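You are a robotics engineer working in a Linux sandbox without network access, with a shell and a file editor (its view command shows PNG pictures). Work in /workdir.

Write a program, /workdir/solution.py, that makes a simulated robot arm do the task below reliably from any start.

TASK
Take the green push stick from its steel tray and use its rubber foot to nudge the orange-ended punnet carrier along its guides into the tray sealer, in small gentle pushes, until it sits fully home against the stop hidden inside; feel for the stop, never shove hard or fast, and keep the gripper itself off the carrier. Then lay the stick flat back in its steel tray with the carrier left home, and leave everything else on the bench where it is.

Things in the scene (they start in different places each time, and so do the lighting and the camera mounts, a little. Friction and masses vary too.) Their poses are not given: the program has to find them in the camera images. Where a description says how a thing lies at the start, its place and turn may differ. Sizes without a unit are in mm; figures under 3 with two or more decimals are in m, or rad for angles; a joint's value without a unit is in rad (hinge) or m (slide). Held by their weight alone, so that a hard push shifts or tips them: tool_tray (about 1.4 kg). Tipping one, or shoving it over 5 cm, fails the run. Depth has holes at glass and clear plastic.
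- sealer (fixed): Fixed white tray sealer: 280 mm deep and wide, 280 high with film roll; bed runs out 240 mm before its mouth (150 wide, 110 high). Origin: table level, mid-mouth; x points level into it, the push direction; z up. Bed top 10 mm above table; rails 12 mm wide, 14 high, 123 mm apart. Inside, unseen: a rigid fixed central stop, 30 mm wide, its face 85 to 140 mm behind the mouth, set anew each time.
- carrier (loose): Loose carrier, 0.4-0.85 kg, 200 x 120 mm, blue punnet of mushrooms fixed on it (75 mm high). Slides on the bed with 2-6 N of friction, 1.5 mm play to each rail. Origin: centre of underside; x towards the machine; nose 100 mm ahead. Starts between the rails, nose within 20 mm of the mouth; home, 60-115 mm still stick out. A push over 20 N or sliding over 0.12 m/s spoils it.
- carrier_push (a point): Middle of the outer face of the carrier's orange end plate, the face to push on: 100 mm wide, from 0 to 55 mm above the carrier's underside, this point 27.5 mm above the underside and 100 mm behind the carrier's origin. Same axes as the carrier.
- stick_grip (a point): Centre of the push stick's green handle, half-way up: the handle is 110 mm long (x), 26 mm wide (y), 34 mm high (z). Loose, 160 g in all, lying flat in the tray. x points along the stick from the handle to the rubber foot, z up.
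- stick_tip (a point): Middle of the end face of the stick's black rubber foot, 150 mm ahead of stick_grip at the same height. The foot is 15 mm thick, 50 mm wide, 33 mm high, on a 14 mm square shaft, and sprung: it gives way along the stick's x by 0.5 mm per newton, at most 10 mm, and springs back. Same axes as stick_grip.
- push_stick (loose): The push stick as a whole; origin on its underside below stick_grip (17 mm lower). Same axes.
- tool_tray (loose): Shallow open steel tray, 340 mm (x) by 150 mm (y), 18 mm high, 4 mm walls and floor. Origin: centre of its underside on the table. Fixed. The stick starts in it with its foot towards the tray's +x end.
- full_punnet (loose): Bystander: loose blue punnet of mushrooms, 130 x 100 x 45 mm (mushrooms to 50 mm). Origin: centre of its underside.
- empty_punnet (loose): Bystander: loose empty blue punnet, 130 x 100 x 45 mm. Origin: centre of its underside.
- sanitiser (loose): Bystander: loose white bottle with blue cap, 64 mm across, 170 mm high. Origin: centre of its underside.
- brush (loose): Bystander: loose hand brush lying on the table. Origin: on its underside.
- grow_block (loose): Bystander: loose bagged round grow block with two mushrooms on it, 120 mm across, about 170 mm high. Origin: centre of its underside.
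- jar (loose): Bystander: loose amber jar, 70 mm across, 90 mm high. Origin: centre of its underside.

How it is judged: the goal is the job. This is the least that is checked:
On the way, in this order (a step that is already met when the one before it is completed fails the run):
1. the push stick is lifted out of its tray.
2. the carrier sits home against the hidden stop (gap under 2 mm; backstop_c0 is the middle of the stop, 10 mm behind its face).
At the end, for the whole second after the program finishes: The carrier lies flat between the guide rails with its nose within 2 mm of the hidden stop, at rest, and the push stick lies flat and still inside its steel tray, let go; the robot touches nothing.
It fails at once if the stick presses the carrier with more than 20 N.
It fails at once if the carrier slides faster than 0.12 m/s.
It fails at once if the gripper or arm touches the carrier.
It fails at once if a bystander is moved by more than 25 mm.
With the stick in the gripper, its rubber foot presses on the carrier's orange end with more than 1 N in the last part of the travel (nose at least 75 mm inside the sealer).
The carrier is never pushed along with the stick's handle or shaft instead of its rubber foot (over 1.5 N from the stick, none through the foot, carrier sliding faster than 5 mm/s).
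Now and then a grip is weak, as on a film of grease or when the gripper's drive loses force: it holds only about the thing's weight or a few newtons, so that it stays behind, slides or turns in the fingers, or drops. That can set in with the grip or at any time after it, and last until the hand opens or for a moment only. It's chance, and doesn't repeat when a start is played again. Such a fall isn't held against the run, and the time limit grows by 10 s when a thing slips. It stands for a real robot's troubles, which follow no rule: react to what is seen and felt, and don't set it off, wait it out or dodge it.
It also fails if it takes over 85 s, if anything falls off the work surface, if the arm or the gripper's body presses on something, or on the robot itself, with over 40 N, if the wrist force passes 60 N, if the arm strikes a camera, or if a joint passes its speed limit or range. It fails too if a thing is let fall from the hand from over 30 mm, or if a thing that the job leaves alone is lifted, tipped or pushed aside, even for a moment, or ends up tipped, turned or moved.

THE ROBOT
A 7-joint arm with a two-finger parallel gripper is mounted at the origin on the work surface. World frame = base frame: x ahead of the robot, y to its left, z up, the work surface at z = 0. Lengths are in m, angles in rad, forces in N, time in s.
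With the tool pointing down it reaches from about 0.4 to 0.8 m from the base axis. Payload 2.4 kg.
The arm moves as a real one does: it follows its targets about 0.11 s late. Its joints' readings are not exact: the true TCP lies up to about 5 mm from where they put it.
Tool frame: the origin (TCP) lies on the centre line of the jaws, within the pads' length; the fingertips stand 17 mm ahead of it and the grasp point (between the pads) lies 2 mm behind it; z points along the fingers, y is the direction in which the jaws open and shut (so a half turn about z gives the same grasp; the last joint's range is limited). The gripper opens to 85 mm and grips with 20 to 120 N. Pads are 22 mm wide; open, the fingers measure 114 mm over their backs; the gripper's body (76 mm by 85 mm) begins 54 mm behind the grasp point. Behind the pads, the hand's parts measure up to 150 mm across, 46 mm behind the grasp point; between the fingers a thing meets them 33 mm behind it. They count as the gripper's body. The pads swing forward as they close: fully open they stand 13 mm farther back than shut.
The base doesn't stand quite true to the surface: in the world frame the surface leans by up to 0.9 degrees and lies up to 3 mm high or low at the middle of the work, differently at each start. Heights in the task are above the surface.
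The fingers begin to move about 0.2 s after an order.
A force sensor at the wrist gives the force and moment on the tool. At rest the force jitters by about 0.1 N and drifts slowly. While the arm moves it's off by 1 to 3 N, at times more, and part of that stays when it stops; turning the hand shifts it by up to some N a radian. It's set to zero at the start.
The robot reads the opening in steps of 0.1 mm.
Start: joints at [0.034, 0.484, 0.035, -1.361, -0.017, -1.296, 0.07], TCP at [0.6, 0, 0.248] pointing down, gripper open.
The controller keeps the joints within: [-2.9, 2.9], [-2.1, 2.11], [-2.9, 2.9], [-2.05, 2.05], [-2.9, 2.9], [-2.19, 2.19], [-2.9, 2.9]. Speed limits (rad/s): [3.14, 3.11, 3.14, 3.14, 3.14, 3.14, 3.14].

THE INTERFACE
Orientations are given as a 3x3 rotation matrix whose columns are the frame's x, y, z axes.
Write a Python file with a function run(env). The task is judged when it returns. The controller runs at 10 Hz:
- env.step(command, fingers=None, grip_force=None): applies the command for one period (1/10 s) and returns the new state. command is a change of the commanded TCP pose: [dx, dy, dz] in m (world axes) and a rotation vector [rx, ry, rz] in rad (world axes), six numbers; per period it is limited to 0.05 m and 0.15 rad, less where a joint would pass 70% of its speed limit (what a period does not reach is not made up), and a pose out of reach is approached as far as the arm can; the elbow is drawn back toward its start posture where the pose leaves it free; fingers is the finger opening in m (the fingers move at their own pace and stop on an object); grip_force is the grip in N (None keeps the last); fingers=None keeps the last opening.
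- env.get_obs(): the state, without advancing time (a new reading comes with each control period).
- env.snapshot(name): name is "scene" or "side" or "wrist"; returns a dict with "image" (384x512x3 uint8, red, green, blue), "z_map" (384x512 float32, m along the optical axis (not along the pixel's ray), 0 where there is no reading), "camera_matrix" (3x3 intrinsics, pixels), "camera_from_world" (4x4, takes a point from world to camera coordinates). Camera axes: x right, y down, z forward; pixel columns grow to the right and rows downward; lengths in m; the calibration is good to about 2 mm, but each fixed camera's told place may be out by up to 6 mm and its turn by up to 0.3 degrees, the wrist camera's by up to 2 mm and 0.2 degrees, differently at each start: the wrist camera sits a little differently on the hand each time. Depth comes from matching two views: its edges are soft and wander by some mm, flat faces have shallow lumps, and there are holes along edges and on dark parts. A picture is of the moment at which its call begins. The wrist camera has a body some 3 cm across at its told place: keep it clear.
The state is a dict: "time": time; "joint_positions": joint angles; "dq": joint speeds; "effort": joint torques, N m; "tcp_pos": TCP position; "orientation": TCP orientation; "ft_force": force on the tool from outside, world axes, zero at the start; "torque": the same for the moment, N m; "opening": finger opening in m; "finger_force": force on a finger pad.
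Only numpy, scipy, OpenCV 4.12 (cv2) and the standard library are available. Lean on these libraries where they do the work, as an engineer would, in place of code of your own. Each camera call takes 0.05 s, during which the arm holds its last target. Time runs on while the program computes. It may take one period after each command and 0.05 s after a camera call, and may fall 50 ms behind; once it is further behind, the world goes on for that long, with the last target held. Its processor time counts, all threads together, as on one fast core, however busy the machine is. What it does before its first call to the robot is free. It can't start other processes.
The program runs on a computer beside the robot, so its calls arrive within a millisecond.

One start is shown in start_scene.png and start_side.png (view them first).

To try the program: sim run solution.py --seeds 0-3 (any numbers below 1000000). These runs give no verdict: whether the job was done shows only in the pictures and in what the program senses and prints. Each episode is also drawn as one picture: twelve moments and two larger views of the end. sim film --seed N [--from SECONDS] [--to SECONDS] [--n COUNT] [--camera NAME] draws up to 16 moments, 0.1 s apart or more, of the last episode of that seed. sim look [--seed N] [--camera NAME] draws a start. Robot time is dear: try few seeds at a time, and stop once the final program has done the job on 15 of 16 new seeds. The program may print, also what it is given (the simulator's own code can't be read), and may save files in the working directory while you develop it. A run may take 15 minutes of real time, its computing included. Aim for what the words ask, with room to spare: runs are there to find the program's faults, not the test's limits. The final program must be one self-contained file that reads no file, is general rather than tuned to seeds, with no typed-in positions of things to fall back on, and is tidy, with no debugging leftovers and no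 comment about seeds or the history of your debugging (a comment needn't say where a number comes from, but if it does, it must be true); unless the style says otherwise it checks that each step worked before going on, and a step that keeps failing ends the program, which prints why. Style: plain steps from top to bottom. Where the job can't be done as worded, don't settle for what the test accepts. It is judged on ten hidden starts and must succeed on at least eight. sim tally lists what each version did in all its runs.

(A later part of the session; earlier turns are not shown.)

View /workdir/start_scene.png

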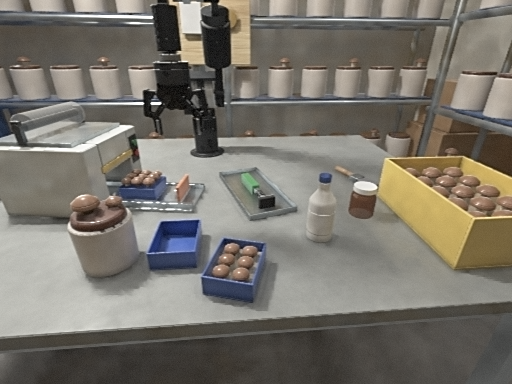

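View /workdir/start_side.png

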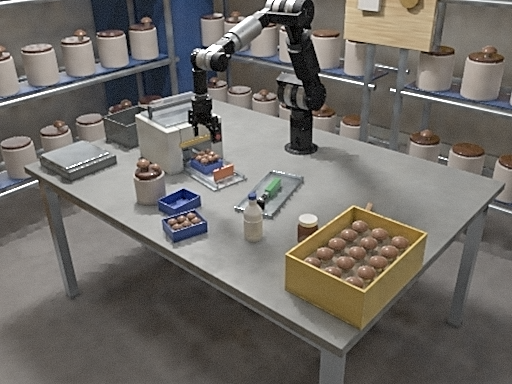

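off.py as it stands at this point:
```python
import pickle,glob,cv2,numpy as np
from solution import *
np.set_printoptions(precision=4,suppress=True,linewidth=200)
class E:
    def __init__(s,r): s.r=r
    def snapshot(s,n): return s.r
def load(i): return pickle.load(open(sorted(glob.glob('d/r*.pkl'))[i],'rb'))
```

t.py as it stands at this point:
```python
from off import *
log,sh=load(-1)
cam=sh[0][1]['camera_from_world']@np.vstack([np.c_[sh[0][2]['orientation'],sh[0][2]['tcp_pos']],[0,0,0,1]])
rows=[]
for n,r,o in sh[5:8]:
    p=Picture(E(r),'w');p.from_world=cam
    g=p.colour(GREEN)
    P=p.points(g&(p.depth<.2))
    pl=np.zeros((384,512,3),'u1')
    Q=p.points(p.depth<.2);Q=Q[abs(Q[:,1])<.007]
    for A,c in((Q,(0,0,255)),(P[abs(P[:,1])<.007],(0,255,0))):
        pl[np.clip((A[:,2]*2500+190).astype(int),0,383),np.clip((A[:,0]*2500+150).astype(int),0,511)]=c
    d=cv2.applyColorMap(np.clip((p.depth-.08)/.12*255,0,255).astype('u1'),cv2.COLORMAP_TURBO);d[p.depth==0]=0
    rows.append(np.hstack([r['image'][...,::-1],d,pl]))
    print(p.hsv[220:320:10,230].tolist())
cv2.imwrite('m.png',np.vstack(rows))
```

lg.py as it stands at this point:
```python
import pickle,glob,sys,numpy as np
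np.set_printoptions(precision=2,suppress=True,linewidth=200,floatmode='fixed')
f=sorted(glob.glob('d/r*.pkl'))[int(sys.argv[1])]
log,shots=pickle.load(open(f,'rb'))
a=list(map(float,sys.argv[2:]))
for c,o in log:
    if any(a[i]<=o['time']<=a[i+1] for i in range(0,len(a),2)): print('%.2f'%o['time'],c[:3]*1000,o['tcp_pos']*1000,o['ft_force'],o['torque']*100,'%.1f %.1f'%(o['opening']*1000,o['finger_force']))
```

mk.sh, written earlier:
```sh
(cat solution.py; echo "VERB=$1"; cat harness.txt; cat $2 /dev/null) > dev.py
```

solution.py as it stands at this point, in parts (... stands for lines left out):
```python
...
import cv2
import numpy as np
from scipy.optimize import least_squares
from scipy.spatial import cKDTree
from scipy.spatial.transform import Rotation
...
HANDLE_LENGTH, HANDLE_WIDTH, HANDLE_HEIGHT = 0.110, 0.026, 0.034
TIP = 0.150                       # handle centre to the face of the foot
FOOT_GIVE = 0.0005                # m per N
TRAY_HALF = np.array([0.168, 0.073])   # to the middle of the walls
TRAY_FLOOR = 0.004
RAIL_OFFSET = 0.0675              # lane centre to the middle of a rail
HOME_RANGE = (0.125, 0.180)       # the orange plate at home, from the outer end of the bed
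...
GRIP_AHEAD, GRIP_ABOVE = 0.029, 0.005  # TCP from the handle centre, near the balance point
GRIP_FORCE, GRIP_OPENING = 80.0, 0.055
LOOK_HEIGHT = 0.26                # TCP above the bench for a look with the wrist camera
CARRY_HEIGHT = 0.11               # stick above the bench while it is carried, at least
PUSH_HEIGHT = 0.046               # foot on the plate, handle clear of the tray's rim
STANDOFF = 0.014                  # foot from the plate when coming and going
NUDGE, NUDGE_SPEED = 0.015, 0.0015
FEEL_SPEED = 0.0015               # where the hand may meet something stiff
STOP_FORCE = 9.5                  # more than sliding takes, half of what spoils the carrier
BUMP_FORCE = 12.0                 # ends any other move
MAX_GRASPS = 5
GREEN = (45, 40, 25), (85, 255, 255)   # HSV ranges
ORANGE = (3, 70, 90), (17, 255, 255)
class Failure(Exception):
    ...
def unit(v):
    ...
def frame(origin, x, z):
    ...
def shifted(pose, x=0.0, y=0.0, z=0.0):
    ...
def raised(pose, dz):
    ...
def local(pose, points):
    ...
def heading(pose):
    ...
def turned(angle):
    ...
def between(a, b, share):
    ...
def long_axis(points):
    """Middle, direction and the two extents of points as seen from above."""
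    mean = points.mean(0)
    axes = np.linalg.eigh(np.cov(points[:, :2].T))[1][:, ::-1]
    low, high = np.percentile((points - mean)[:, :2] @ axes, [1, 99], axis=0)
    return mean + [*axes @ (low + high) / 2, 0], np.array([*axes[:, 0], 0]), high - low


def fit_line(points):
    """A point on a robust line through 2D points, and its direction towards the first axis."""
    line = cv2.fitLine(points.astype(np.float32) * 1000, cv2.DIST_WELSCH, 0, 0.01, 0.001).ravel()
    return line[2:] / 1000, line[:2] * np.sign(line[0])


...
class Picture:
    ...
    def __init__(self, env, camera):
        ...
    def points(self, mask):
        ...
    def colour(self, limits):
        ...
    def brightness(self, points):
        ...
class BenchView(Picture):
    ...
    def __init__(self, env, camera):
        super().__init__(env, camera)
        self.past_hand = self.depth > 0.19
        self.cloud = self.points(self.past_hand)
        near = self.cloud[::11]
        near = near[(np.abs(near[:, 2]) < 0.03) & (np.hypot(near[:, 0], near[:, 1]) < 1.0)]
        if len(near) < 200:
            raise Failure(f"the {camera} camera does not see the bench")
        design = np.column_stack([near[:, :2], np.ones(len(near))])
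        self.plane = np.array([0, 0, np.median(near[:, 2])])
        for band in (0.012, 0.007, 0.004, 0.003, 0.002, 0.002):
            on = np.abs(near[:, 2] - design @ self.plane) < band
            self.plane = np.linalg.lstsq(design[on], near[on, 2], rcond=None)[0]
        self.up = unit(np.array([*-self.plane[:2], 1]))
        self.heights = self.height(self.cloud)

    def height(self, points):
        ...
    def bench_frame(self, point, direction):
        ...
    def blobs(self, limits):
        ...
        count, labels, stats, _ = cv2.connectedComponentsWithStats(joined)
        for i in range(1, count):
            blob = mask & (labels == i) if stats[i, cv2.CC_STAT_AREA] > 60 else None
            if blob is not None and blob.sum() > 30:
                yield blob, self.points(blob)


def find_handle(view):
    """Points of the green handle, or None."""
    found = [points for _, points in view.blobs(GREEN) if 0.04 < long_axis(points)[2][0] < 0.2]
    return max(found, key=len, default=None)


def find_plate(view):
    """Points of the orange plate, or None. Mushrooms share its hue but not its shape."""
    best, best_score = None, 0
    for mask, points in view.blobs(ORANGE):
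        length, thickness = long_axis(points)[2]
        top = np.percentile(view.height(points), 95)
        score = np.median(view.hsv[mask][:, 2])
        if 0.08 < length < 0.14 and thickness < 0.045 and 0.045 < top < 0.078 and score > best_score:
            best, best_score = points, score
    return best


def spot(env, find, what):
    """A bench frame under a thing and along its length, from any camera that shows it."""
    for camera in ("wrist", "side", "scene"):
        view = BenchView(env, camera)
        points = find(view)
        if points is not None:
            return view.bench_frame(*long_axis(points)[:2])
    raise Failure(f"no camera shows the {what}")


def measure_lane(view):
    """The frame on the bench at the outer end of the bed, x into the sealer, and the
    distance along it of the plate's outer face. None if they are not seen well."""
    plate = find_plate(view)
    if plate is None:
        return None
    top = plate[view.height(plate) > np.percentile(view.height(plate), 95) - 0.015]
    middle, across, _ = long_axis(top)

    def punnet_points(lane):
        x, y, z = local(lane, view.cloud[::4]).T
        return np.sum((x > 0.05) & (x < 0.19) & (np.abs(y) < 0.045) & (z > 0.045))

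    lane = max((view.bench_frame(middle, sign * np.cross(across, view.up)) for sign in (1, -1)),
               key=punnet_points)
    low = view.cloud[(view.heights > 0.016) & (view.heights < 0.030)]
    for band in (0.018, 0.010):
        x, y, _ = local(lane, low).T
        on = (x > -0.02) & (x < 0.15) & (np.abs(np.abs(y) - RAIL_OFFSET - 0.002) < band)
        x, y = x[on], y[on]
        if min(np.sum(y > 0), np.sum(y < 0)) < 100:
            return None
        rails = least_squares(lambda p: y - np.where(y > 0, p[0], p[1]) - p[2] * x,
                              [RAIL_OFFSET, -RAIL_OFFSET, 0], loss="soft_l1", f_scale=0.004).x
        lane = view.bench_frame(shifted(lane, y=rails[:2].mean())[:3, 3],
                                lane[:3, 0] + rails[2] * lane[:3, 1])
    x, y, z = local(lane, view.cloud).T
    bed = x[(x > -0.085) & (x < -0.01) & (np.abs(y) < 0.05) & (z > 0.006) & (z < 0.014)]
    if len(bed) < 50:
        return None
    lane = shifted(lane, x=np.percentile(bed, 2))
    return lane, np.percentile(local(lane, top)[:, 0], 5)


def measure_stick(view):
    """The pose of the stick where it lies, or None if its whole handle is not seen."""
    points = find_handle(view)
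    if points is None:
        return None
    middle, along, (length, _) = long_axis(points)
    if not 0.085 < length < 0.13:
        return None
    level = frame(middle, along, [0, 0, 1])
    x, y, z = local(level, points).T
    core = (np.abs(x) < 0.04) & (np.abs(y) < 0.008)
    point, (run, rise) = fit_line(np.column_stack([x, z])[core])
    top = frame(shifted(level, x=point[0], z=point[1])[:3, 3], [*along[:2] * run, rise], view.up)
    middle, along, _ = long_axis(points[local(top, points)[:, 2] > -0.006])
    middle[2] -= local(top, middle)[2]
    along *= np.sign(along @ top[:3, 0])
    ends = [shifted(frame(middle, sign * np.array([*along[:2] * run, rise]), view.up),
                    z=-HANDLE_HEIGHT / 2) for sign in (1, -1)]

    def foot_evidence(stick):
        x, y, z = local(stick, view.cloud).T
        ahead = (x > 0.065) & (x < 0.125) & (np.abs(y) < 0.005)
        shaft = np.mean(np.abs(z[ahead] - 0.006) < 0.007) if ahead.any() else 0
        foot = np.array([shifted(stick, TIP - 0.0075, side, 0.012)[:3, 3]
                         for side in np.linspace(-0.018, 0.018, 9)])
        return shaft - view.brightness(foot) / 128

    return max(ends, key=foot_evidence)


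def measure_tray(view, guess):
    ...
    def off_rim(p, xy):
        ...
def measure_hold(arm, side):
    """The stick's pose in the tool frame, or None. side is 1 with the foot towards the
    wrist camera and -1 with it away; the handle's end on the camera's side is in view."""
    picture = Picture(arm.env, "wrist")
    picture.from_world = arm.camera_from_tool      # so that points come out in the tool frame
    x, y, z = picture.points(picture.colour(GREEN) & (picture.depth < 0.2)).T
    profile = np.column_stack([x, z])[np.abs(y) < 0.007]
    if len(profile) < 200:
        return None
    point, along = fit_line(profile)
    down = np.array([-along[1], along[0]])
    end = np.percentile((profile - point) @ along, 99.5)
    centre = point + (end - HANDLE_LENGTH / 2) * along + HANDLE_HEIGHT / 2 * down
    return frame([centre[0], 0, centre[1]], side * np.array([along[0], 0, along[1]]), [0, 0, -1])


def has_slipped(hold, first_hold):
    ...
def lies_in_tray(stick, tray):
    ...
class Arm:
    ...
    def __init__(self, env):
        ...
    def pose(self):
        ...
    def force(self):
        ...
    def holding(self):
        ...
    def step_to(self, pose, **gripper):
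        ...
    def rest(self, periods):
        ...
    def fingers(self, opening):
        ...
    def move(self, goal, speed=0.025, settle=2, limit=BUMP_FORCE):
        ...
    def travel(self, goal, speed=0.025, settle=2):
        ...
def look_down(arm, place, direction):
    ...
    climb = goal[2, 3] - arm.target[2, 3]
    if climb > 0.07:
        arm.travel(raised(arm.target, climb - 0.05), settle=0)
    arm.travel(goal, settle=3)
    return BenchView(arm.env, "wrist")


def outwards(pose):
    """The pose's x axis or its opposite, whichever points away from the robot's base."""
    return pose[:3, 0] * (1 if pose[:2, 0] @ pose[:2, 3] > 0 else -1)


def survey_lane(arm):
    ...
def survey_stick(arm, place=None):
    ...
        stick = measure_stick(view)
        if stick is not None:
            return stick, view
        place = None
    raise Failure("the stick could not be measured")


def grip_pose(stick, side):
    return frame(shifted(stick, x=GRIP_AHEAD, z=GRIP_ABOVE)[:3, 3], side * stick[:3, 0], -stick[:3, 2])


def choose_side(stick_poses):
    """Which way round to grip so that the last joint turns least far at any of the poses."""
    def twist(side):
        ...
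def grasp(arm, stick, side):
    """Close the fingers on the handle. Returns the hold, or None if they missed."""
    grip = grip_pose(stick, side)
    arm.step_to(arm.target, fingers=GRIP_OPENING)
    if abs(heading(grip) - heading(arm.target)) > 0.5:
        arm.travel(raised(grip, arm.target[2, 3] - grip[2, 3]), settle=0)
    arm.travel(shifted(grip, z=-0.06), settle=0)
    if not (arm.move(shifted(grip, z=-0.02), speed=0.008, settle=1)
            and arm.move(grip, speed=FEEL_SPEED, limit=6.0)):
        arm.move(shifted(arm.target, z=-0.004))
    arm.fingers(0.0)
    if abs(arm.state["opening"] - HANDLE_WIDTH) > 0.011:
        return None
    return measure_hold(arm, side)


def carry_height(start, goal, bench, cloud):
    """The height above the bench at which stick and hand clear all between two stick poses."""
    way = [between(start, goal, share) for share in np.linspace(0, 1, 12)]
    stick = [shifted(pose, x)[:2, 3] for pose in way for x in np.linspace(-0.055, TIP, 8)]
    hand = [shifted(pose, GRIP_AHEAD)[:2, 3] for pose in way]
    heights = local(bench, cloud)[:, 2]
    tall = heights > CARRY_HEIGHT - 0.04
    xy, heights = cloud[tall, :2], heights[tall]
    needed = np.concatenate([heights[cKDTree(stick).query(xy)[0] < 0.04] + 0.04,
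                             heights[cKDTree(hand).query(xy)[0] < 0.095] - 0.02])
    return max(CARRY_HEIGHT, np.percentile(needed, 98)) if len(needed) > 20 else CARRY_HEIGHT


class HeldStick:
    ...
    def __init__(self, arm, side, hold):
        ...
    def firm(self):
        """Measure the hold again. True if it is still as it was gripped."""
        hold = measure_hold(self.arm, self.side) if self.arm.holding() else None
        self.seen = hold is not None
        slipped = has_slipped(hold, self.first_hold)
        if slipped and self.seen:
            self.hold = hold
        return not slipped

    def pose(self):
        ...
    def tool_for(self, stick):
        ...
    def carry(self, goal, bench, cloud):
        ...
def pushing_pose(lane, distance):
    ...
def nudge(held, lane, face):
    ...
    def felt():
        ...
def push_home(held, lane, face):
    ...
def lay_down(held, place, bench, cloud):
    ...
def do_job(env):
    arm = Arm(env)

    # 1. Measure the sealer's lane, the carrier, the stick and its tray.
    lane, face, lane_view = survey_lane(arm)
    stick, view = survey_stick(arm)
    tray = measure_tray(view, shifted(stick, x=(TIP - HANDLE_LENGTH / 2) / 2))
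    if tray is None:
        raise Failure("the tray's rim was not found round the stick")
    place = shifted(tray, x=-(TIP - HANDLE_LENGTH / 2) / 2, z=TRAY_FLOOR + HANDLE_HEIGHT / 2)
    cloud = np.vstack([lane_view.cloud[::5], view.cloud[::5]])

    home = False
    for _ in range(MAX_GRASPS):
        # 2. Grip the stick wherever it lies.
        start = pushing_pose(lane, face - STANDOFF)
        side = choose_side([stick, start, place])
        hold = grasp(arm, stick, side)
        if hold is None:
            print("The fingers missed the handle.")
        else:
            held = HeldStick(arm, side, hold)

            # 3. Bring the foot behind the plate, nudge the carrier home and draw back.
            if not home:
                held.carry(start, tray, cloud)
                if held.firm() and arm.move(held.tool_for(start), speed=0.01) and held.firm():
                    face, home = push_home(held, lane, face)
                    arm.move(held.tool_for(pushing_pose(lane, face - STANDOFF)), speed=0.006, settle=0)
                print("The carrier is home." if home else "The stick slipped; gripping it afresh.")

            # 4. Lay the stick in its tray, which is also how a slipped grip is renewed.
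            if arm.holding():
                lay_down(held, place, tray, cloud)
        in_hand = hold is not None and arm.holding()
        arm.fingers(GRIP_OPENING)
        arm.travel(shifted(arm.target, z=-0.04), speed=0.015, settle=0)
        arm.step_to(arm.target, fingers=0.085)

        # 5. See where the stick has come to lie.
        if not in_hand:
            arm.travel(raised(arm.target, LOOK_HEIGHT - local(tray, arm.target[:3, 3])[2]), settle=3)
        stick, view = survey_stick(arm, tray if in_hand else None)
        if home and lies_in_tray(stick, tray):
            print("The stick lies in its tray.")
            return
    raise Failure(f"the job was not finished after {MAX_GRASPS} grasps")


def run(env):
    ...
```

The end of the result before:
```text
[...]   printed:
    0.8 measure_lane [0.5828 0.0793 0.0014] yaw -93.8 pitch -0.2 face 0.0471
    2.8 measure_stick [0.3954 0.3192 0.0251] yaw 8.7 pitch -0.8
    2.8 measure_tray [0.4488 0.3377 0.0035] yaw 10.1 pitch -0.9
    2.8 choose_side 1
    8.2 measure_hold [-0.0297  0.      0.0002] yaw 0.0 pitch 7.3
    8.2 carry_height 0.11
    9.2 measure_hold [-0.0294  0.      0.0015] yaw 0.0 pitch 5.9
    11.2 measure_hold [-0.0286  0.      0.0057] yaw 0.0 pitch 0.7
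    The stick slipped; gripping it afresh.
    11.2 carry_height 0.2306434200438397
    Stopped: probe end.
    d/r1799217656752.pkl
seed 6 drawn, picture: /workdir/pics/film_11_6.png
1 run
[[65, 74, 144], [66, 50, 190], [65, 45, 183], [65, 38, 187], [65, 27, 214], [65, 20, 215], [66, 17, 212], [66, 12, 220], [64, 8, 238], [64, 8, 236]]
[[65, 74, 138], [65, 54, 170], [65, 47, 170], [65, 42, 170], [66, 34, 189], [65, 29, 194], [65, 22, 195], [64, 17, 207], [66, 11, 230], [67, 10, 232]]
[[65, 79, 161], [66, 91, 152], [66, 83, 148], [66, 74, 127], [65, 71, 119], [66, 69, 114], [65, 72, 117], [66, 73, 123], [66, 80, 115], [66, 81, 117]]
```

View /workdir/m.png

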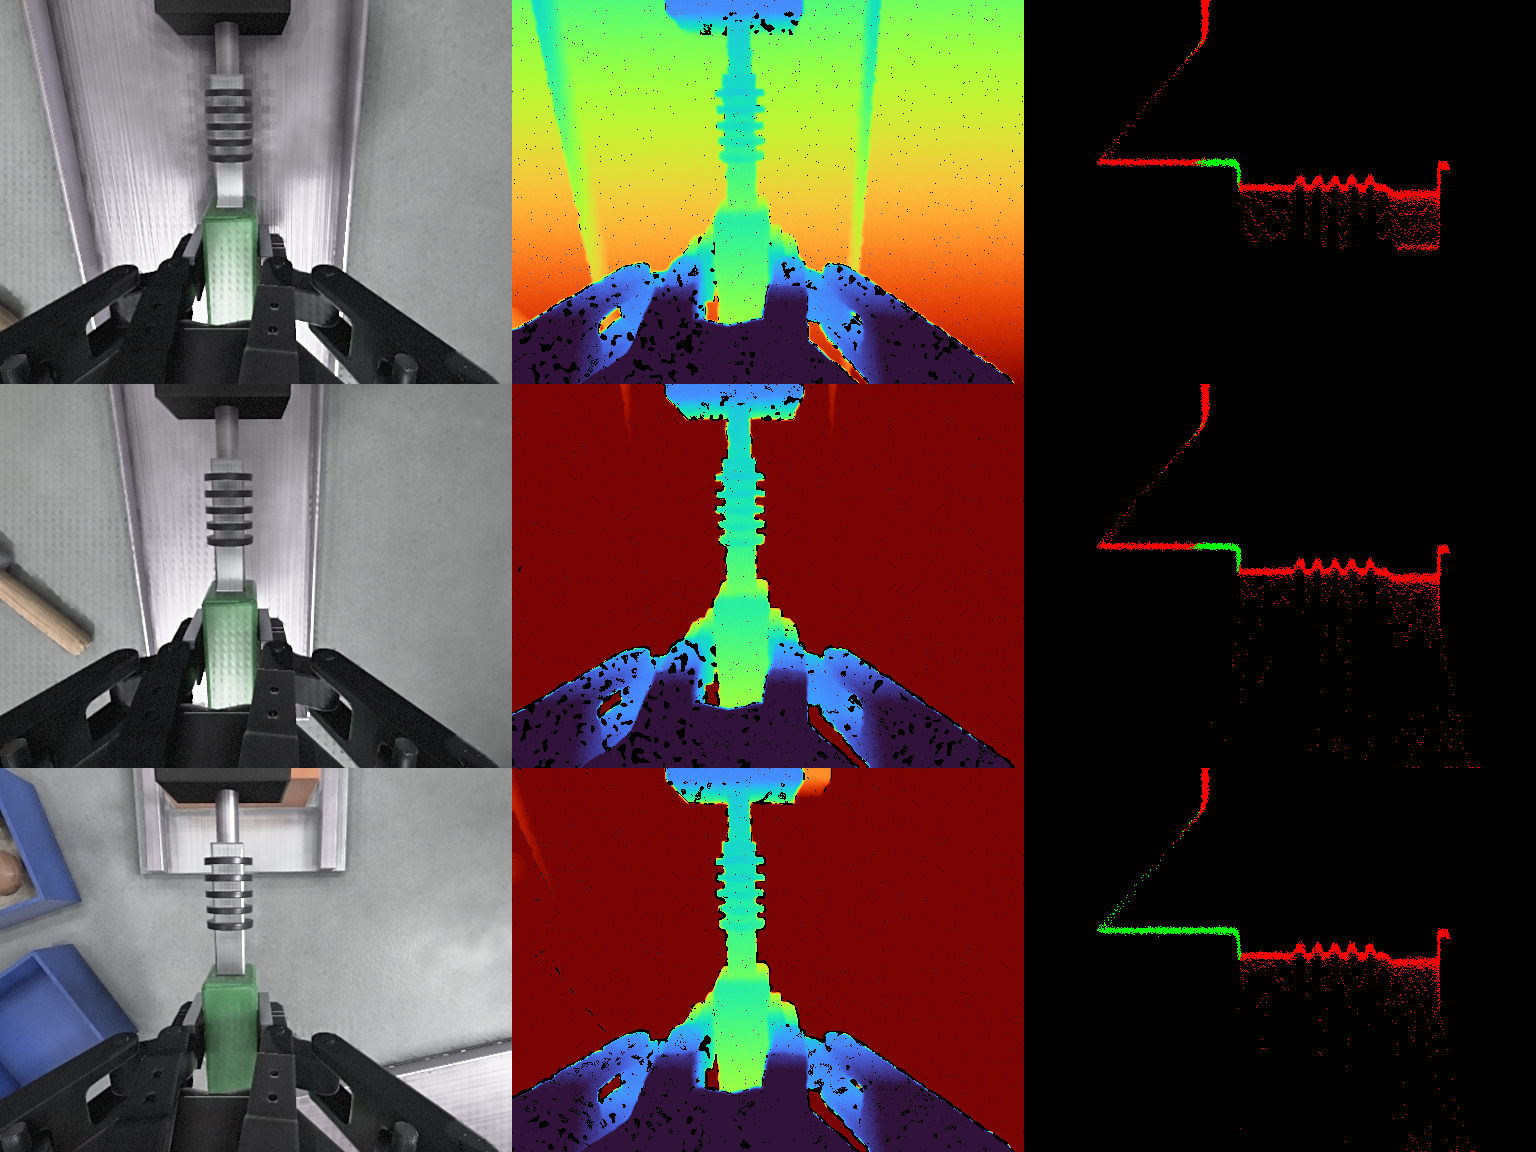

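```bash
cd /workdir; cat > ed.py <<'E'
s=open('solution.py').read()
def R(a,b):
    global s
    assert s.count(a)==1,a
    s=s.replace(a,b)
def B(a,b,new):
    global s
    i=s.index(a);j=s.index(b,i)
    s=s[:i]+new+s[j:]
B("def fit_line","# ------",'''def top_edge(profile):
    """The straight run that most (x, z) points lie on: a point on it and its direction (x > 0)."""
    best = None
    for angle in np.radians(np.arange(-50, 51, 2.5)):
        offsets = profile @ [-np.sin(angle), np.cos(angle)]
        counts, edges = np.histogram(offsets, np.arange(-0.08, 0.08, 0.001))
        on = np.abs(offsets - edges[np.convolve(counts, np.ones(3), "same").argmax()] - 0.0005) < 0.002
        if best is None or on.sum() > best.sum():
            best = on
    slope, offset = np.polyfit(*profile[best].T, 1)
    return np.array([0, offset]), unit(np.array([1, slope]))


''')
R("        self.past_hand = self.depth > 0.19\n","""        hand = cv2.morphologyEx(((self.depth > 0) & (self.depth < 0.17)).astype(np.uint8),
                                cv2.MORPH_OPEN, np.ones((3, 3), np.uint8))
        self.past_hand = (self.depth > 0.17) & (cv2.dilate(hand, np.ones((13, 13), np.uint8)) == 0)
""")
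B("    def blobs","        low =",'''    def obstacles(self):
        """Points of things standing on the bench, without the stray ones along depth edges."""
        jump = cv2.morphologyEx(self.depth, cv2.MORPH_GRADIENT, np.ones((3, 3), np.uint8))
        points = self.points(self.past_hand & (jump < 0.02))
        heights = self.height(points)
        return points[(heights > 0.05) & (heights < LOOK_HEIGHT - 0.05)][::2]

    def blobs(self, limits):
        """Patches of a colour that are low on the bench and in reach: (mask, points) each."""
''')
B("def find_handle","    low = view.cloud[",'''def find_handle(view):
    """A level frame in the green handle, x along it one way or the other, or None."""
    found = [points for _, points in view.blobs(GREEN) if 0.05 < long_axis(points)[2][0] < 0.2]
    if not found:
        return None
    return frame(*long_axis(max(found, key=len))[:2], [0, 0, 1])


def find_plate(view):
    """The frame on the bench under the orange plate's outer face, x towards the punnet, or None."""
    plate, brightest = None, 0
    for mask, points in view.blobs(ORANGE):     # mushrooms share its hue, but not its shape
        length, thickness = long_axis(points)[2]
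        heights = view.height(points)
        top, brightness = np.percentile(heights, 95), np.median(view.hsv[mask][:, 2])
        if 0.08 < length < 0.14 and thickness < 0.045 and 0.045 < top < 0.078 and brightness > brightest:
            plate, brightest = points[heights > top - 0.015], brightness
    if plate is None:
        return None

    def punnet_points(pose):
        x, y, z = local(pose, view.cloud[::4]).T
        return np.sum((x > 0.05) & (x < 0.19) & (np.abs(y) < 0.045) & (z > 0.045))

    middle, across, _ = long_axis(plate)
    pose = max((view.bench_frame(middle, sign * np.cross(across, view.up)) for sign in (1, -1)),
               key=punnet_points)
    return shifted(pose, x=np.percentile(local(pose, plate)[:, 0], 5))


def spot(env, find, what):
    """A rough frame on the bench under a thing, from the first camera that shows it."""
    for camera in ("wrist", "side", "scene"):
        view = BenchView(env, camera)
        pose = find(view)
        if pose is not None:
            return view.bench_frame(pose[:3, 3], pose[:3, 0])
    raise Failure(f"no camera shows the {what}")


def measure_lane(view):
    """The frame on the bench at the outer end of the bed, x into the sealer, and the
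    distance along it of the plate's outer face. None if they are not seen well."""
    lane = plate = find_plate(view)
    if plate is None:
        return None
''')
R("    return lane, np.percentile(local(lane, top)[:, 0], 5)","    return lane, local(lane, plate[:3, 3])[0]")
B("def measure_stick","    def foot_evidence",'''def measure_stick(view):
    """The pose of the stick where it lies, or None if its whole handle is not seen.
    Colour only says where to look, as glare can bleach the handle; depth gives its top face."""
    top = find_handle(view)
    if top is None:
        return None
    near = view.cloud[np.linalg.norm(view.cloud - top[:3, 3], axis=1) < 0.17]
    for _ in range(3):
        x, y, z = local(top, near).T
        core = (np.abs(x) < 0.045) & (np.abs(y) < 0.008) & (np.abs(z) < 0.04)
        if core.sum() < 100:
            return None
        point, (run, rise) = top_edge(np.column_stack([x, z])[core])
        top = frame(shifted(top, z=point[1])[:3, 3], top[:3, :3] @ [run, 0, rise], view.up)
        x, y, z = local(top, near).T
        face = (np.abs(x) < 0.075) & (np.abs(y) < 0.022) & (np.abs(z) < 0.004)
        if face.sum() < 100:
            return None
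        middle, along, (length, width) = long_axis(np.column_stack([x, y, z])[face])
        top = frame(shifted(top, *middle[:2])[:3, 3], top[:3, :3] @ along, view.up)
    if abs(length - HANDLE_LENGTH) > 0.018 or width > 0.04:
        return None
    ends = [shifted(frame(top[:3, 3], sign * top[:3, 0], view.up), z=-HANDLE_HEIGHT / 2) for sign in (1, -1)]

''')
R("""        x, y, z = local(stick, view.cloud).T
        ahead""","""        x, y, z = local(stick, near).T
        ahead""")
B("    picture = Picture(arm.env","    centre = point",'''    if abs(arm.state["opening"] - HANDLE_WIDTH) > 0.009:
        return None
    picture = Picture(arm.env, "wrist")
    picture.from_world = arm.camera_from_tool      # so that points come out in the tool frame
    x, y, z = picture.points((picture.depth > 0.07) & (picture.depth < 0.2)).T
    profile = np.column_stack([x, z])[(np.abs(y) < 0.007) & (x > -0.04) & (z > -0.045 - x.clip(0) / 2)]
    at_pads = profile[(profile[:, 0] < 0.02) & (profile[:, 1] < 0.03)]
    if len(at_pads) < 300:
        return None
    point, along = top_edge(at_pads[::2])
    down = np.array([-along[1], along[0]])
    on_top = np.sort(((profile - point) @ along)[np.abs((profile - point) @ down) < 0.003])
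    runs = np.split(on_top, np.flatnonzero(np.diff(on_top) > 0.004) + 1)
    end = np.percentile(max(runs, key=len), 99.5)
''')
B("def outwards","def grip_pose",'''def outwards(pose, axis):
    """One of the pose's axes or its opposite, whichever points away from the robot's base."""
    return pose[:3, axis] * (1 if pose[:2, axis] @ pose[:2, 3] > 0 else -1)


def survey_lane(arm):
    """Look at the bed from above, from another spot if glare or the fingers hide it."""
    plate = spot(arm.env, find_plate, "carrier's orange plate")
    for behind in (0.04, 0.12, 0.0):
        view = look_down(arm, shifted(plate, x=-behind), outwards(plate, 1))
        found = measure_lane(view)
        if found is not None:
            return *found, view
    raise Failure("the carrier and its rails could not be measured")


def survey_stick(arm, place=None):
    """Look at the stick from above, from another spot if glare or the fingers hide it."""
    for aside in (0.0, 0.0, 0.09, -0.09):
        if place is None:
            place = spot(arm.env, find_handle, "stick's green handle")
        view = look_down(arm, shifted(place, y=aside), outwards(place, 0))
        stick = measure_stick(view)
        if stick is not None:
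            return stick, view
        place = None
    raise Failure("the stick could not be measured")


''')
R("""    if abs(arm.state["opening"] - HANDLE_WIDTH) > 0.011:
        return None
""","")
R("measure_hold(self.arm, self.side) if self.arm.holding() else None","measure_hold(self.arm, self.side)")
B("    heights = local(bench, cloud)[:, 2]","    needed","    xy, heights = cloud[:, :2], local(bench, cloud)[:, 2]\n")
R("np.vstack([lane_view.cloud[::5], view.cloud[::5]])",'np.vstack([lane_view.obstacles(), view.obstacles(), BenchView(env, "scene").obstacles()])')
open('solution.py','w').write(s)
E
python3 ed.py; cat > t.py <<'E'
from off import *
import time
_p=lambda T:None if T is None else '%s yaw %.1f pitch %.1f'%(T[:3,3],np.degrees(heading(T)),np.degrees(np.arcsin(T[2,0])))
class A: pass
for i in range(6):
    log,sh=load(i)
    cam=sh[0][1]['camera_from_world']@np.vstack([np.c_[sh[0][2]['orientation'],sh[0][2]['tcp_pos']],[0,0,0,1]])
    H=[]
    for n,r,o in sh:
        if o['opening']>.08:
            v=BenchView(E(r),n);l=measure_lane(v)
            print(i,n,'%.1f'%o['time'],'stick',_p(measure_stick(v)),'| lane',l and (_p(l[0]),round(l[1],4)))
        else:
            a=A();a.env=E(r);a.state=o;a.camera_from_tool=cam
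            t=time.time();h=measure_hold(a,1);t=time.time()-t
            H.append([h[0,3]*1000,h[2,3]*1000,np.degrees(np.arcsin(h[2,0])),t*1000])
    H=np.array(H);print('hold',H.mean(0),np.ptp(H,axis=0))
for f in glob.glob('d/p*'):
    for n,r,o in pickle.load(open(f,'rb')):
        v=BenchView(E(r),n);print(n,_p(find_plate(v)),'|',_p(find_handle(v)))
E
python3 t.py
```

```text
0 wrist 0.0 stick None | lane ('[ 0.5401  0.0982 -0.0035] yaw -88.7 pitch -0.4', np.float64(0.0496))
0 wrist 0.0 stick None | lane ('[ 0.5397  0.0983 -0.0035] yaw -88.5 pitch -0.4', np.float64(0.0495))
0 wrist 1.0 stick None | lane ('[ 0.5385  0.0974 -0.0037] yaw -88.6 pitch -0.3', np.float64(0.0495))
0 wrist 1.0 stick None | lane ('[ 0.5384  0.0978 -0.0037] yaw -88.7 pitch -0.3', np.float64(0.0502))
0 wrist 3.1 stick [0.3938 0.3932 0.0161] yaw 13.1 pitch 0.8 | lane None
0 wrist 35.2 stick [0.394  0.39   0.0162] yaw 15.8 pitch 0.3 | lane None
hold [-30.6534   6.8251   0.5334  15.2514] [ 0.4028  0.1987  0.413  31.2386]
1 wrist 0.0 stick None | lane ('[0.5614 0.1119 0.0002] yaw -79.5 pitch -0.2', np.float64(0.0438))
1 wrist 0.0 stick None | lane ('[0.5612 0.1117 0.0002] yaw -79.5 pitch -0.2', np.float64(0.0439))
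1 wrist 0.9 stick None | lane ('[0.561  0.1114 0.    ] yaw -79.5 pitch -0.2', np.float64(0.043))
1 wrist 0.9 stick None | lane ('[0.5606 0.1114 0.0001] yaw -79.3 pitch -0.2', np.float64(0.0431))
1 wrist 3.1 stick [0.3272 0.3963 0.0236] yaw -4.7 pitch -1.1 | lane None
1 wrist 37.2 stick [0.3329 0.4007 0.0236] yaw -1.8 pitch -0.9 | lane None
hold [-30.5145   6.7459  -0.1362  17.9859] [ 0.4703  0.1228  0.2542 35.567 ]
2 wrist 0.0 stick [0.5143 0.2997 0.0215] yaw -179.7 pitch 0.9 | lane ('[ 0.5939  0.0494 -0.0001] yaw -100.6 pitch 0.2', np.float64(0.0557))
2 wrist 0.0 stick [0.5135 0.2997 0.0216] yaw -179.6 pitch 0.9 | lane ('[ 0.5938  0.0493 -0.0001] yaw -100.6 pitch 0.2', np.float64(0.0557))
2 wrist 0.8 stick [0.5188 0.299  0.0213] yaw -179.3 pitch 0.9 | lane ('[ 0.5952  0.0482 -0.0002] yaw -101.5 pitch 0.2', np.float64(0.0552))
2 wrist 0.8 stick [0.5184 0.2991 0.0214] yaw -179.2 pitch 0.8 | lane ('[ 0.5945  0.0483 -0.0001] yaw -101.1 pitch 0.2', np.float64(0.0552))
2 wrist 2.7 stick [0.5133 0.3008 0.0207] yaw 179.8 pitch 0.8 | lane None
2 wrist 38.4 stick [0.5147 0.2815 0.0205] yaw 176.0 pitch 0.8 | lane None
hold [27.0008  6.0833 -0.0957 14.9627] [0.4249 0.1847 0.3729 9.5239]
3 wrist 0.0 stick None | lane ('[ 0.5501 -0.0169 -0.0058] yaw -100.5 pitch -0.6', np.float64(0.0311))
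3 wrist 0.0 stick None | lane ('[ 0.5502 -0.0166 -0.0058] yaw -100.4 pitch -0.5', np.float64(0.0313))
3 wrist 1.0 stick None | lane ('[ 0.5505 -0.0168 -0.0059] yaw -101.2 pitch -0.5', np.float64(0.0324))
3 wrist 1.0 stick None | lane ('[ 0.5502 -0.0168 -0.0059] yaw -101.0 pitch -0.5', np.float64(0.0323))
3 wrist 3.0 stick [0.4047 0.2728 0.0181] yaw 0.7 pitch 0.0 | lane None
3 wrist 40.3 stick [0.3702 0.2646 0.0181] yaw 4.6 pitch 0.2 | lane None
hold [-29.0566   5.0575   0.0084  16.7528] [ 0.377   0.222   0.3894 17.539 ]
4 wrist 0.0 stick None | lane ('[ 0.5862  0.0761 -0.0066] yaw -96.7 pitch -0.7', np.float64(0.0231))
4 wrist 0.0 stick None | lane ('[ 0.5862  0.0761 -0.0066] yaw -96.5 pitch -0.7', np.float64(0.0236))
4 wrist 0.9 stick None | lane ('[ 0.5859  0.0748 -0.0067] yaw -96.3 pitch -0.7', np.float64(0.0229))
4 wrist 0.9 stick None | lane ('[ 0.5859  0.0746 -0.0067] yaw -96.2 pitch -0.7', np.float64(0.023))
4 wrist 2.7 stick [0.4373 0.3223 0.0179] yaw 21.1 pitch -0.1 | lane ('[ 0.5835  0.0756 -0.0063] yaw -94.7 pitch -0.6', np.float64(0.0213))
4 wrist 38.0 stick [0.4028 0.3247 0.0179] yaw 12.0 pitch -0.2 | lane None
hold [-30.5037   5.6637  -0.0779  14.4366] [0.3679 0.3827 0.5642 8.3871]
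5 wrist 0.0 stick None | lane ('[0.583  0.0793 0.0015] yaw -93.6 pitch -0.2', np.float64(0.0473))
5 wrist 0.0 stick None | lane ('[0.5829 0.0796 0.0015] yaw -93.6 pitch -0.2', np.float64(0.0478))
5 wrist 0.8 stick None | lane ('[0.5828 0.0794 0.0013] yaw -93.8 pitch -0.2', np.float64(0.0476))
5 wrist 0.8 stick None | lane ('[0.5825 0.0793 0.0014] yaw -93.7 pitch -0.2', np.float64(0.0474))
5 wrist 2.8 stick [0.3955 0.319  0.0251] yaw 8.7 pitch -0.9 | lane None
hold [-29.1474   5.8522   0.1802  11.3173] [0.3917 0.0778 0.0583 7.8239]
scene [0.5347 0.0317 0.0085] yaw -101.0 pitch -0.6 | [0.457  0.263  0.0403] yaw 166.3 pitch 0.0
side None | [0.4586 0.2568 0.0241] yaw -174.7 pitch 0.0
wrist [ 0.5361  0.0335 -0.0004] yaw -102.1 pitch -0.6 | [0.4795 0.2567 0.0287] yaw 166.5 pitch 0.0
wrist [ 0.5362  0.0335 -0.0004] yaw -101.9 pitch -0.6 | [0.4769 0.2568 0.0285] yaw 166.6 pitch 0.0
wrist [ 0.5376  0.0343 -0.0009] yaw -101.7 pitch -0.4 | [0.4735 0.2626 0.0366] yaw 165.1 pitch 0.0
scene [0.5332 0.0324 0.0084] yaw -100.5 pitch -0.6 | [0.4507 0.2638 0.0397] yaw 166.9 pitch 0.0
side None | [0.457  0.2549 0.0219] yaw -171.2 pitch 0.0
scene None | [0.3708 0.4011 0.0168] yaw 174.1 pitch 0.0
side None | [0.3889 0.3869 0.0206] yaw -154.4 pitch 0.0
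wrist [ 0.539   0.0483 -0.0039] yaw -87.9 pitch -0.4 | None
wrist [ 0.5385  0.0482 -0.0035] yaw -87.7 pitch -0.4 | [0.3974 0.4051 0.023 ] yaw -162.7 pitch 0.0
wrist [ 0.5382  0.0499 -0.0038] yaw -86.7 pitch -0.2 | [0.391  0.3949 0.0256] yaw -164.5 pitch 0.0
scene [ 0.5318  0.0315 -0.0068] yaw 92.2 pitch 0.1 | [0.3603 0.4017 0.0163] yaw 174.1 pitch 0.0
side None | [0.3823 0.3849 0.0196] yaw -155.9 pitch 0.0
scene [ 0.5891 -0.0083  0.0091] yaw -102.5 pitch 0.2 | [0.5175 0.2976 0.0381] yaw 177.5 pitch 0.0
side [ 0.5838 -0.009  -0.0039] yaw -100.6 pitch 0.0 | [0.5144 0.293  0.0211] yaw 178.7 pitch 0.0
wrist [ 0.5844 -0.0055  0.0001] yaw -100.3 pitch 0.2 | [0.5121 0.3083 0.03  ] yaw 179.1 pitch 0.0
wrist [ 0.5839 -0.0055  0.0003] yaw -100.3 pitch 0.2 | [0.5126 0.3028 0.0312] yaw 179.8 pitch 0.0
wrist [ 0.5842 -0.0034  0.0003] yaw -99.9 pitch 0.4 | [0.5128 0.3007 0.0359] yaw 180.0 pitch 0.0
scene [ 0.5901 -0.0077  0.0091] yaw -101.3 pitch 0.2 | [0.5232 0.2968 0.0389] yaw 177.4 pitch 0.0
side [ 0.5793 -0.0049 -0.0022] yaw -100.4 pitch 0.1 | [0.5091 0.2917 0.0239] yaw 179.1 pitch 0.0
```

```bash
cd /workdir; rm d/r*; sh mk.sh 0; sim run dev.py --seeds 6-13 | grep -v -e choose_side -e drawn -e printed
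```

```text
seed 6: ran (41.57 s, 0.07 s of it while the program computed)
  peaks (forces smoothed over 0.04 s; joint_speed as a share of its limit): {'wrist_N': 11.38, 'joint_speed': 0.27}
    1.0 measure_lane [0.5828 0.0795 0.0013] yaw -93.7 pitch -0.2 face 0.0475
    3.0 measure_stick [0.3958 0.3225 0.025 ] yaw 9.7 pitch -1.0
    3.0 measure_tray [0.4499 0.3407 0.0034] yaw 10.0 pitch -0.9
    7.3 grasp [-0.0297  0.      0.0057] yaw 0.0 pitch -0.0
    7.3 carry_height 0.11
    30.7 push_home (np.float64(0.18285995342012873), True)
    The carrier is home.
    31.2 carry_height 0.12282154002230315
    40.1 measure_stick [0.4036 0.3325 0.0252] yaw 10.0 pitch -1.0
    The stick lies in its tray.
    d/r1799217819522.pkl
seed 7: ran (36.88 s, 0.07 s of it while the program computed)
  peaks (forces smoothed over 0.04 s; joint_speed as a share of its limit): {'wrist_N': 18.3, 'joint_speed': 0.24}
    1.0 measure_lane [ 0.5068  0.0018 -0.0024] yaw -97.5 pitch -0.7 face 0.0523
    3.0 measure_stick [0.3642 0.3012 0.0216] yaw 9.0 pitch -0.1
    3.0 measure_tray [0.373  0.2929 0.0005] yaw 2.2 pitch 0.1
    7.4 grasp [-0.0311  0.      0.0064] yaw 0.0 pitch -0.1
    7.4 carry_height 0.11
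    26.0 push_home (np.float64(0.14406807696227567), True)
    The carrier is home.
    26.6 carry_height 0.12184753547248438
    35.5 measure_stick [0.3279 0.2921 0.0213] yaw 2.0 pitch 0.3
    The stick lies in its tray.
    d/r1799217810930.pkl
seed 8: ran (42.63 s, 0.08 s of it while the program computed)
  peaks (forces smoothed over 0.04 s; joint_speed as a share of its limit): {'wrist_N': 11.68, 'joint_speed': 0.24}
    0.9 measure_lane [ 0.5408  0.0202 -0.0041] yaw -83.5 pitch 0.0 face 0.0260
    2.7 measure_stick [0.4207 0.2987 0.0175] yaw 0.0 pitch -0.7
    2.7 measure_tray [ 0.4665  0.2936 -0.0041] yaw -2.7 pitch -0.5
    7.1 grasp [-0.0293  0.      0.0036] yaw 0.0 pitch -0.0
    7.1 carry_height 0.11
    31.9 push_home (np.float64(0.1759440823722318), True)
    The carrier is home.
    32.5 carry_height 0.12219178652732708
    41.2 measure_stick [0.42   0.2974 0.0174] yaw -3.2 pitch -0.8
    The stick lies in its tray.
    d/r1799217824635.pkl
seed 9: ran (43.07 s, 0.07 s of it while the program computed)
  peaks (forces smoothed over 0.04 s; joint_speed as a share of its limit): {'wrist_N': 12.41, 'joint_speed': 0.4}
    0.9 measure_lane [ 0.5998  0.0479 -0.0031] yaw -83.6 pitch 0.2 face 0.0222
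    3.0 measure_stick [0.434  0.3822 0.0182] yaw -172.1 pitch 0.6
    3.0 measure_tray [ 0.3906  0.3859 -0.0026] yaw -170.1 pitch 0.8
    7.5 grasp [0.0274 0.     0.0048] yaw -180.0 pitch 0.1
    7.5 carry_height 0.11
    32.0 push_home (np.float64(0.16420613129218553), True)
    The carrier is home.
    32.5 carry_height 0.12175699783600426
    41.6 measure_stick [0.4395 0.3943 0.0179] yaw -169.7 pitch 0.9
    The stick lies in its tray.
    d/r1799217824440.pkl
seed 10: ran (40.28 s, 0.08 s of it while the program computed)
  peaks (forces smoothed over 0.04 s; joint_speed as a share of its limit): {'wrist_N': 11.25, 'joint_speed': 0.26}
    0.9 measure_lane [ 0.5481 -0.0204 -0.002 ] yaw -99.2 pitch -0.3 face 0.0363
    3.0 measure_stick [0.4106 0.3312 0.0224] yaw 23.5 pitch -0.9
    3.0 measure_tray [0.4765 0.3661 0.0008] yaw 15.1 pitch -0.7
    7.4 grasp [-0.0307  0.      0.0063] yaw 0.0 pitch -0.0
    7.4 carry_height 0.11
    28.9 push_home (np.float64(0.15473798489862542), True)
    The carrier is home.
    29.4 carry_height 0.1230181832406979
    38.9 measure_stick [0.4321 0.3563 0.0222] yaw 15.3 pitch -0.6
    The stick lies in its tray.
    d/r1799217865690.pkl
seed 11: ran (34.25 s)
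  peaks (forces smoothed over 0.04 s; joint_speed as a share of its limit): {'wrist_N': 21.2, 'joint_speed': 0.26}
    1.2 measure_lane [ 0.4942 -0.0059 -0.0049] yaw -102.7 pitch 0.4 face 0.0577
    3.1 measure_stick [0.3814 0.2705 0.0142] yaw 10.7 pitch -0.2
    3.1 measure_tray [ 0.4064  0.2744 -0.0067] yaw 10.0 pitch -0.0
    7.5 grasp [-0.0307  0.      0.006 ] yaw 0.0 pitch -0.1
    7.5 carry_height 0.11
    23.4 push_home (np.float64(0.1319249822698143), True)
    The carrier is home.
    24.0 carry_height 0.12166564463060904
    32.9 measure_stick [0.3614 0.2664 0.0142] yaw 10.5 pitch -0.2
    The stick lies in its tray.
    d/r1799217874961.pkl
seed 12: ran (38.4 s)
  peaks (forces smoothed over 0.04 s; joint_speed as a share of its limit): {'wrist_N': 15.43, 'joint_speed': 0.17}
    1.1 measure_lane [ 0.5075 -0.0375 -0.0003] yaw -98.9 pitch 0.2 face 0.0553
    3.7 measure_stick [0.3449 0.3909 0.0161] yaw 2.9 pitch 0.4
    3.7 measure_tray [ 0.3866  0.3935 -0.0047] yaw -1.4 pitch 0.4
    8.1 grasp [-0.0302  0.      0.0044] yaw 0.0 pitch 0.2
    8.1 carry_height 0.11
    27.2 push_home (np.float64(0.1470911950750666), True)
    The carrier is home.
    27.6 carry_height 0.12261733059353279
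    37.0 measure_stick [0.3408 0.396  0.0158] yaw -2.4 pitch 0.0
    The stick lies in its tray.
    d/r1799217875324.pkl
seed 13: ran (33.29 s, 0.09 s of it while the program computed)
  peaks (forces smoothed over 0.04 s; joint_speed as a share of its limit): {'wrist_N': 18.22, 'joint_speed': 0.27}
    1.1 measure_lane [ 0.5044  0.0846 -0.0007] yaw -96.1 pitch -0.0 face 0.0567
    2.9 measure_stick [0.3851 0.2999 0.0221] yaw -2.6 pitch -0.8
    2.9 measure_tray [0.42   0.3092 0.001 ] yaw -3.0 pitch -0.6
    7.3 grasp [-0.0301  0.      0.0056] yaw 0.0 pitch 0.1
    7.3 carry_height 0.11
    22.9 push_home (np.float64(0.12998263091335965), True)
    The carrier is home.
    23.3 carry_height 0.12185513832372105
    31.9 measure_stick [0.3747 0.3109 0.0222] yaw -3.9 pitch -0.4
    The stick lies in its tray.
    d/r1799217869849.pkl
8 run
```

```bash
cd /workdir; cat > pk.py <<'E'
from off import *
import sys
for f in sorted(glob.glob('d/r*.pkl')):
    log,sh=pickle.load(open(f,'rb'))
    F=np.array([o['ft_force'] for c,o in log]);t=np.array([o['time'] for c,o in log]);P=np.array([o['tcp_pos'] for c,o in log])
    h=np.hypot(F[:,0],F[:,1]);v=np.linalg.norm(np.diff(P,axis=0),axis=1)/np.diff(t)
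    push=(t>13)&(t<t[h.argmax()]-3)
    print(f[-10:],'horiz %.1f @%.1f'%(h.max(),t[h.argmax()]),'vert %.1f @%.1f'%(abs(F[:,2]).max(),t[abs(F[:,2]).argmax()]),'slide p80 %.1f'%np.percentile(h[push],80),'vmax %.3f'%v[push[1:]].max(),'minff %.0f'%min(o['finger_force'] for c,o in log if 9<o['time']<22))
E
python3 pk.py; python3 lg.py 6 20.5 23.6 28.3 31.5
```

```text
810930.pkl horiz 10.3 @25.7 vert 12.9 @32.4 slide p80 1.0 vmax 0.017 minff 79
819522.pkl horiz 10.7 @30.4 vert 9.1 @37.0 slide p80 1.0 vmax 0.018 minff 29
824440.pkl horiz 12.0 @31.7 vert 12.8 @38.6 slide p80 1.9 vmax 0.019 minff 79
824635.pkl horiz 12.8 @31.6 vert 11.8 @38.1 slide p80 2.6 vmax 0.017 minff 79
865690.pkl horiz 11.4 @28.6 vert 8.1 @35.8 slide p80 1.5 vmax 0.018 minff 79
869849.pkl horiz 11.7 @22.6 vert 15.6 @28.8 slide p80 2.4 vmax 0.017 minff 79
874961.pkl horiz 11.2 @23.1 vert 17.5 @29.8 slide p80 1.8 vmax 0.017 minff 78
875324.pkl horiz 11.6 @25.7 vert 12.5 @34.0 slide p80 1.9 vmax 0.017 minff 79
20.55 [-0.33 -1.46  0.01] [494.06  -7.87  47.86] [ 0.15  1.55 -1.61] [30.83 -7.71  6.28] 24.8 78.5
20.65 [-0.33 -1.46  0.01] [493.64  -9.39  47.84] [ 0.12  1.18 -1.75] [24.68 -9.51  5.07] 24.8 78.5
20.80 [-0.33 -1.46  0.01] [493.11 -11.64  47.85] [ 0.53  1.69 -1.50] [ 27.72 -13.88   9.88] 24.8 78.5
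20.90 [-0.33 -1.46  0.01] [492.82 -12.99  47.85] [ 0.28  0.96 -1.67] [ 23.41 -17.03  11.42] 24.8 78.5
21.00 [-0.33 -1.46  0.01] [492.42 -14.62  47.86] [ 0.54  1.44 -1.38] [ 25.40 -17.89  10.70] 24.8 78.5
21.10 [-0.33 -1.46  0.01] [491.97 -16.18  47.83] [ 0.46  1.73 -1.56] [ 21.73 -18.95  11.28] 24.8 78.5
21.20 [-0.33 -1.46  0.01] [491.67 -17.47  47.83] [ 1.31  1.86 -1.03] [ 21.94 -17.46  11.00] 24.8 78.5
21.35 [-0.33 -1.46  0.01] [491.32 -19.06  47.86] [ 1.03  2.93 -1.24] [ 52.46 -19.43  13.35] 24.8 78.5
21.45 [-0.33 -1.46  0.01] [491.07 -19.75  47.82] [ 0.99  4.42 -0.44] [ 73.37 -20.92  11.87] 24.8 78.6
21.55 [-0.33 -1.46  0.01] [490.81 -20.78  47.84] [ 0.92  6.54 -0.49] [107.29 -22.44  12.47] 24.8 78.6
21.65 [-0.33 -1.46  0.01] [490.65 -21.69  47.87] [ 0.98  8.69 -0.46] [138.73 -25.92  14.72] 24.8 78.7
21.75 [-0.33 -1.46  0.01] [490.56 -22.54  47.91] [ 1.48 10.09  0.07] [163.94 -31.88  17.48] 24.8 78.8
21.85 [ 1.21  5.37 -0.04] [490.54 -22.90  47.94] [ 1.61 10.27  0.18] [174.00 -38.48  23.41] 24.8 78.8
21.95 [ 1.21  5.37 -0.04] [490.70 -20.46  47.92] [ 1.63  5.80 -0.32] [ 87.11 -42.22  28.40] 24.8 78.7
22.05 [0.00 0.00 0.00] [491.27 -17.56  48.18] [ 0.31  1.12 -1.55] [ 6.90 -5.22  1.75] 24.8 78.5
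22.15 [0.00 0.00 0.00] [491.12 -16.92  48.02] [ 0.07  0.07 -1.37] [ 0.07  0.39 -0.73] 24.8 78.6
22.30 [-0.33 -1.46  0.01] [491.51 -16.93  47.89] [-0.07  0.35 -1.66] [0.79 0.75 0.01] 24.8 78.6
22.40 [-0.33 -1.46  0.01] [491.51 -17.12  47.87] [ 0.01  0.25 -1.62] [ 1.36 -0.63 -2.01] 24.8 78.6
22.50 [-0.33 -1.46  0.01] [491.46 -18.16  47.86] [-0.08  1.79 -1.43] [25.96  6.09 -4.17] 24.8 78.6
22.60 [-0.33 -1.46  0.01] [491.49 -19.14  47.82] [-0.20  3.45 -0.84] [50.31 -0.47 -0.51] 24.8 78.6
22.70 [-0.33 -1.46  0.01] [491.39 -20.16  47.72] [ 0.54  5.05 -0.04] [79.78 -9.21  5.52] 24.8 78.8
22.85 [-0.33 -1.46  0.01] [491.03 -21.39  47.62] [1.06 7.67 1.21] [112.49 -14.16   9.06] 24.8 79.0
22.95 [-0.33 -1.46  0.01] [490.94 -22.13  47.66] [1.32 9.11 1.66] [137.07 -19.67  10.26] 24.8 79.1
23.05 [-0.33 -1.46  0.01] [490.84 -23.02  47.71] [ 0.85 10.70  1.62] [164.85 -26.20  11.57] 24.8 79.1
23.15 [ 1.30  5.75 -0.04] [490.82 -23.36  47.74] [ 1.87 11.03  1.77] [174.34 -31.68  16.65] 24.8 79.1
23.25 [ 1.30  5.75 -0.04] [491.14 -20.71  47.77] [2.18 5.38 0.62] [ 79.97 -39.78  26.39] 24.8 79.0
23.35 [0.00 0.00 0.00] [491.64 -17.54  47.93] [ 0.17  1.19 -1.17] [ 5.73 -2.69  0.51] 24.8 78.6
23.45 [0.00 0.00 0.00] [491.29 -16.85  47.69] [-0.10  0.53 -1.52] [ 0.37  0.88 -1.40] 24.8 78.6
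23.60 [ 0.29  1.30 -0.01] [491.62 -16.77  47.74] [-0.24  0.24 -1.53] [-2.18  1.00  0.07] 24.8 78.6
28.35 [ 0.00  0.00 -5.00] [389.86 271.68  46.33] [ 0.20  0.08 -1.29] [ 0.71 -0.26 -0.66] 24.8 78.6
28.45 [ 0.00  0.00 -5.00] [389.85 271.68  41.40] [-0.15  0.52 -1.86] [ 0.44  0.54 -0.42] 24.8 78.6
28.55 [ 0.00  0.00 -5.00] [389.85 271.74  36.16] [-0.52  0.41 -1.67] [ 1.16 -0.22  0.15] 24.8 78.6
28.65 [ 0.00  0.00 -3.33] [389.84 271.79  31.30] [-0.19  0.04 -1.90] [ 1.15  0.90 -0.60] 24.8 78.6
28.75 [ 0.00  0.00 -1.67] [389.62 271.62  27.71] [ 0.10 -0.17 -1.65] [ 2.08 -1.48 -0.26] 24.8 78.6
28.85 [0.00 0.00 0.00] [389.29 271.35  25.84] [-0.01 -0.44 -1.65] [ 0.81 -0.12  0.19] 24.8 78.6
29.00 [ 0.00  0.00 -0.33] [389.74 271.66  25.92] [-0.02 -0.38 -0.98] [ 0.84 -0.84 -1.01] 24.8 78.6
29.10 [ 0.00  0.00 -0.67] [389.84 271.88  25.83] [-0.10 -0.25 -1.43] [ 0.68 -1.24 -0.73] 24.8 78.6
29.20 [ 0.00  0.00 -1.00] [389.88 271.79  25.14] [-0.12 -0.13 -1.25] [ 0.35  0.43 -1.00] 24.8 78.6
29.30 [ 0.00  0.00 -1.00] [389.83 271.73  24.09] [ 0.13  0.05 -1.52] [ 0.34 -1.44 -0.56] 24.8 78.6
29.40 [ 0.00  0.00 -1.00] [389.77 271.72  22.99] [-0.05 -0.25 -1.48] [ 1.60  0.01 -0.64] 24.8 78.6
29.50 [ 0.00  0.00 -1.00] [389.76 271.72  21.97] [-0.15 -0.20 -1.24] [ 0.78  1.77 -0.16] 24.8 78.6
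29.60 [ 0.00  0.00 -1.00] [389.77 271.73  20.98] [-0.03 -0.30 -1.38] [0.33 0.58 0.09] 24.8 78.6
29.70 [ 0.00  0.00 -1.00] [389.81 271.74  20.01] [ 0.14 -0.33  2.80] [-0.76 13.97  2.11] 24.8 79.1
29.80 [ 0.00  0.00 -1.00] [390.05 271.83  19.96] [-4.18 -1.46 17.51] [-15.49  94.12  -1.01] 24.8 81.1
29.90 [ 0.06 -0.05  2.72] [390.21 271.90  19.98] [-2.32 -1.03 11.35] [-10.33  65.61  -0.16] 24.8 80.7
30.00 [0.00 0.00 0.00] [390.14 271.87  20.10] [0.36 0.18 1.02] [ 2.79 11.26 -1.60] 24.8 78.9
30.10 [0.00 0.00 0.00] [390.02 271.86  20.30] [-0.17 -0.02 -0.90] [ 0.38  2.46 -0.29] 24.8 78.6
30.20 [0.00 0.00 0.00] [390.03 271.89  20.55] [-0.48 -0.15 -1.39] [ 0.03 -0.31 -0.72] 24.8 78.6
30.30 [0.00 0.00 0.00] [390.06 271.89  20.78] [-0.28 -0.11 -1.35] [ 2.27 -0.71 -1.17] 24.8 78.6
30.40 [0.00 0.00 0.00] [390.15 271.89  20.88] [-0.08 -0.15  0.25] [ 0.66 -0.57 -1.42] 38.1 0.0
30.50 [0.00 0.00 0.00] [390.09 271.85  20.84] [-0.19  0.01  0.14] [ 0.78 -0.73  1.04] 52.9 0.0
30.60 [0.00 0.00 0.00] [389.99 271.77  20.76] [0.04 0.10 0.27] [-1.24 -1.17 -1.02] 55.0 0.0
30.70 [0.00 0.00 0.00] [389.92 271.74  20.71] [0.01 0.00 0.29] [-0.35 -1.72 -0.76] 55.0 0.0
30.80 [-0.01  0.05  4.44] [389.66 271.53  20.90] [-0.17 -0.11 -0.34] [0.21 0.06 1.02] 55.0 0.0
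30.90 [-0.02  0.10  8.89] [389.00 271.04  23.92] [ 0.59 -0.53 -0.38] [-0.02  0.20 -0.63] 55.0 0.0
31.00 [-0.03  0.15 13.33] [389.11 271.20  32.74] [ 0.31 -0.62 -0.16] [0.24 1.03 0.53] 55.0 0.0
31.10 [-0.02  0.10  8.89] [389.80 271.91  45.71] [-0.21  0.63 -0.18] [ 0.33 -0.18  0.20] 55.0 0.0
31.20 [-0.01  0.05  4.44] [390.52 272.63  56.09] [-0.10  0.06  0.46] [ 1.28  0.49 -0.13] 55.0 0.0
31.30 [0.00 0.00 0.00] [390.40 272.67  60.83] [-0.02 -0.10  0.62] [0.53 0.27 0.19] 55.0 0.0
31.40 [0.00 0.00 7.96] [389.61 272.06  61.72] [ 0.13 -0.11 -0.66] [ 1.52 -0.14  0.65] 55.0 0.0
31.50 [ 0.00  0.00 15.92] [388.72 271.30  67.84] [ 0.16 -0.00 -0.91] [ 1.42  1.36 -0.81] 68.0 0.0
```

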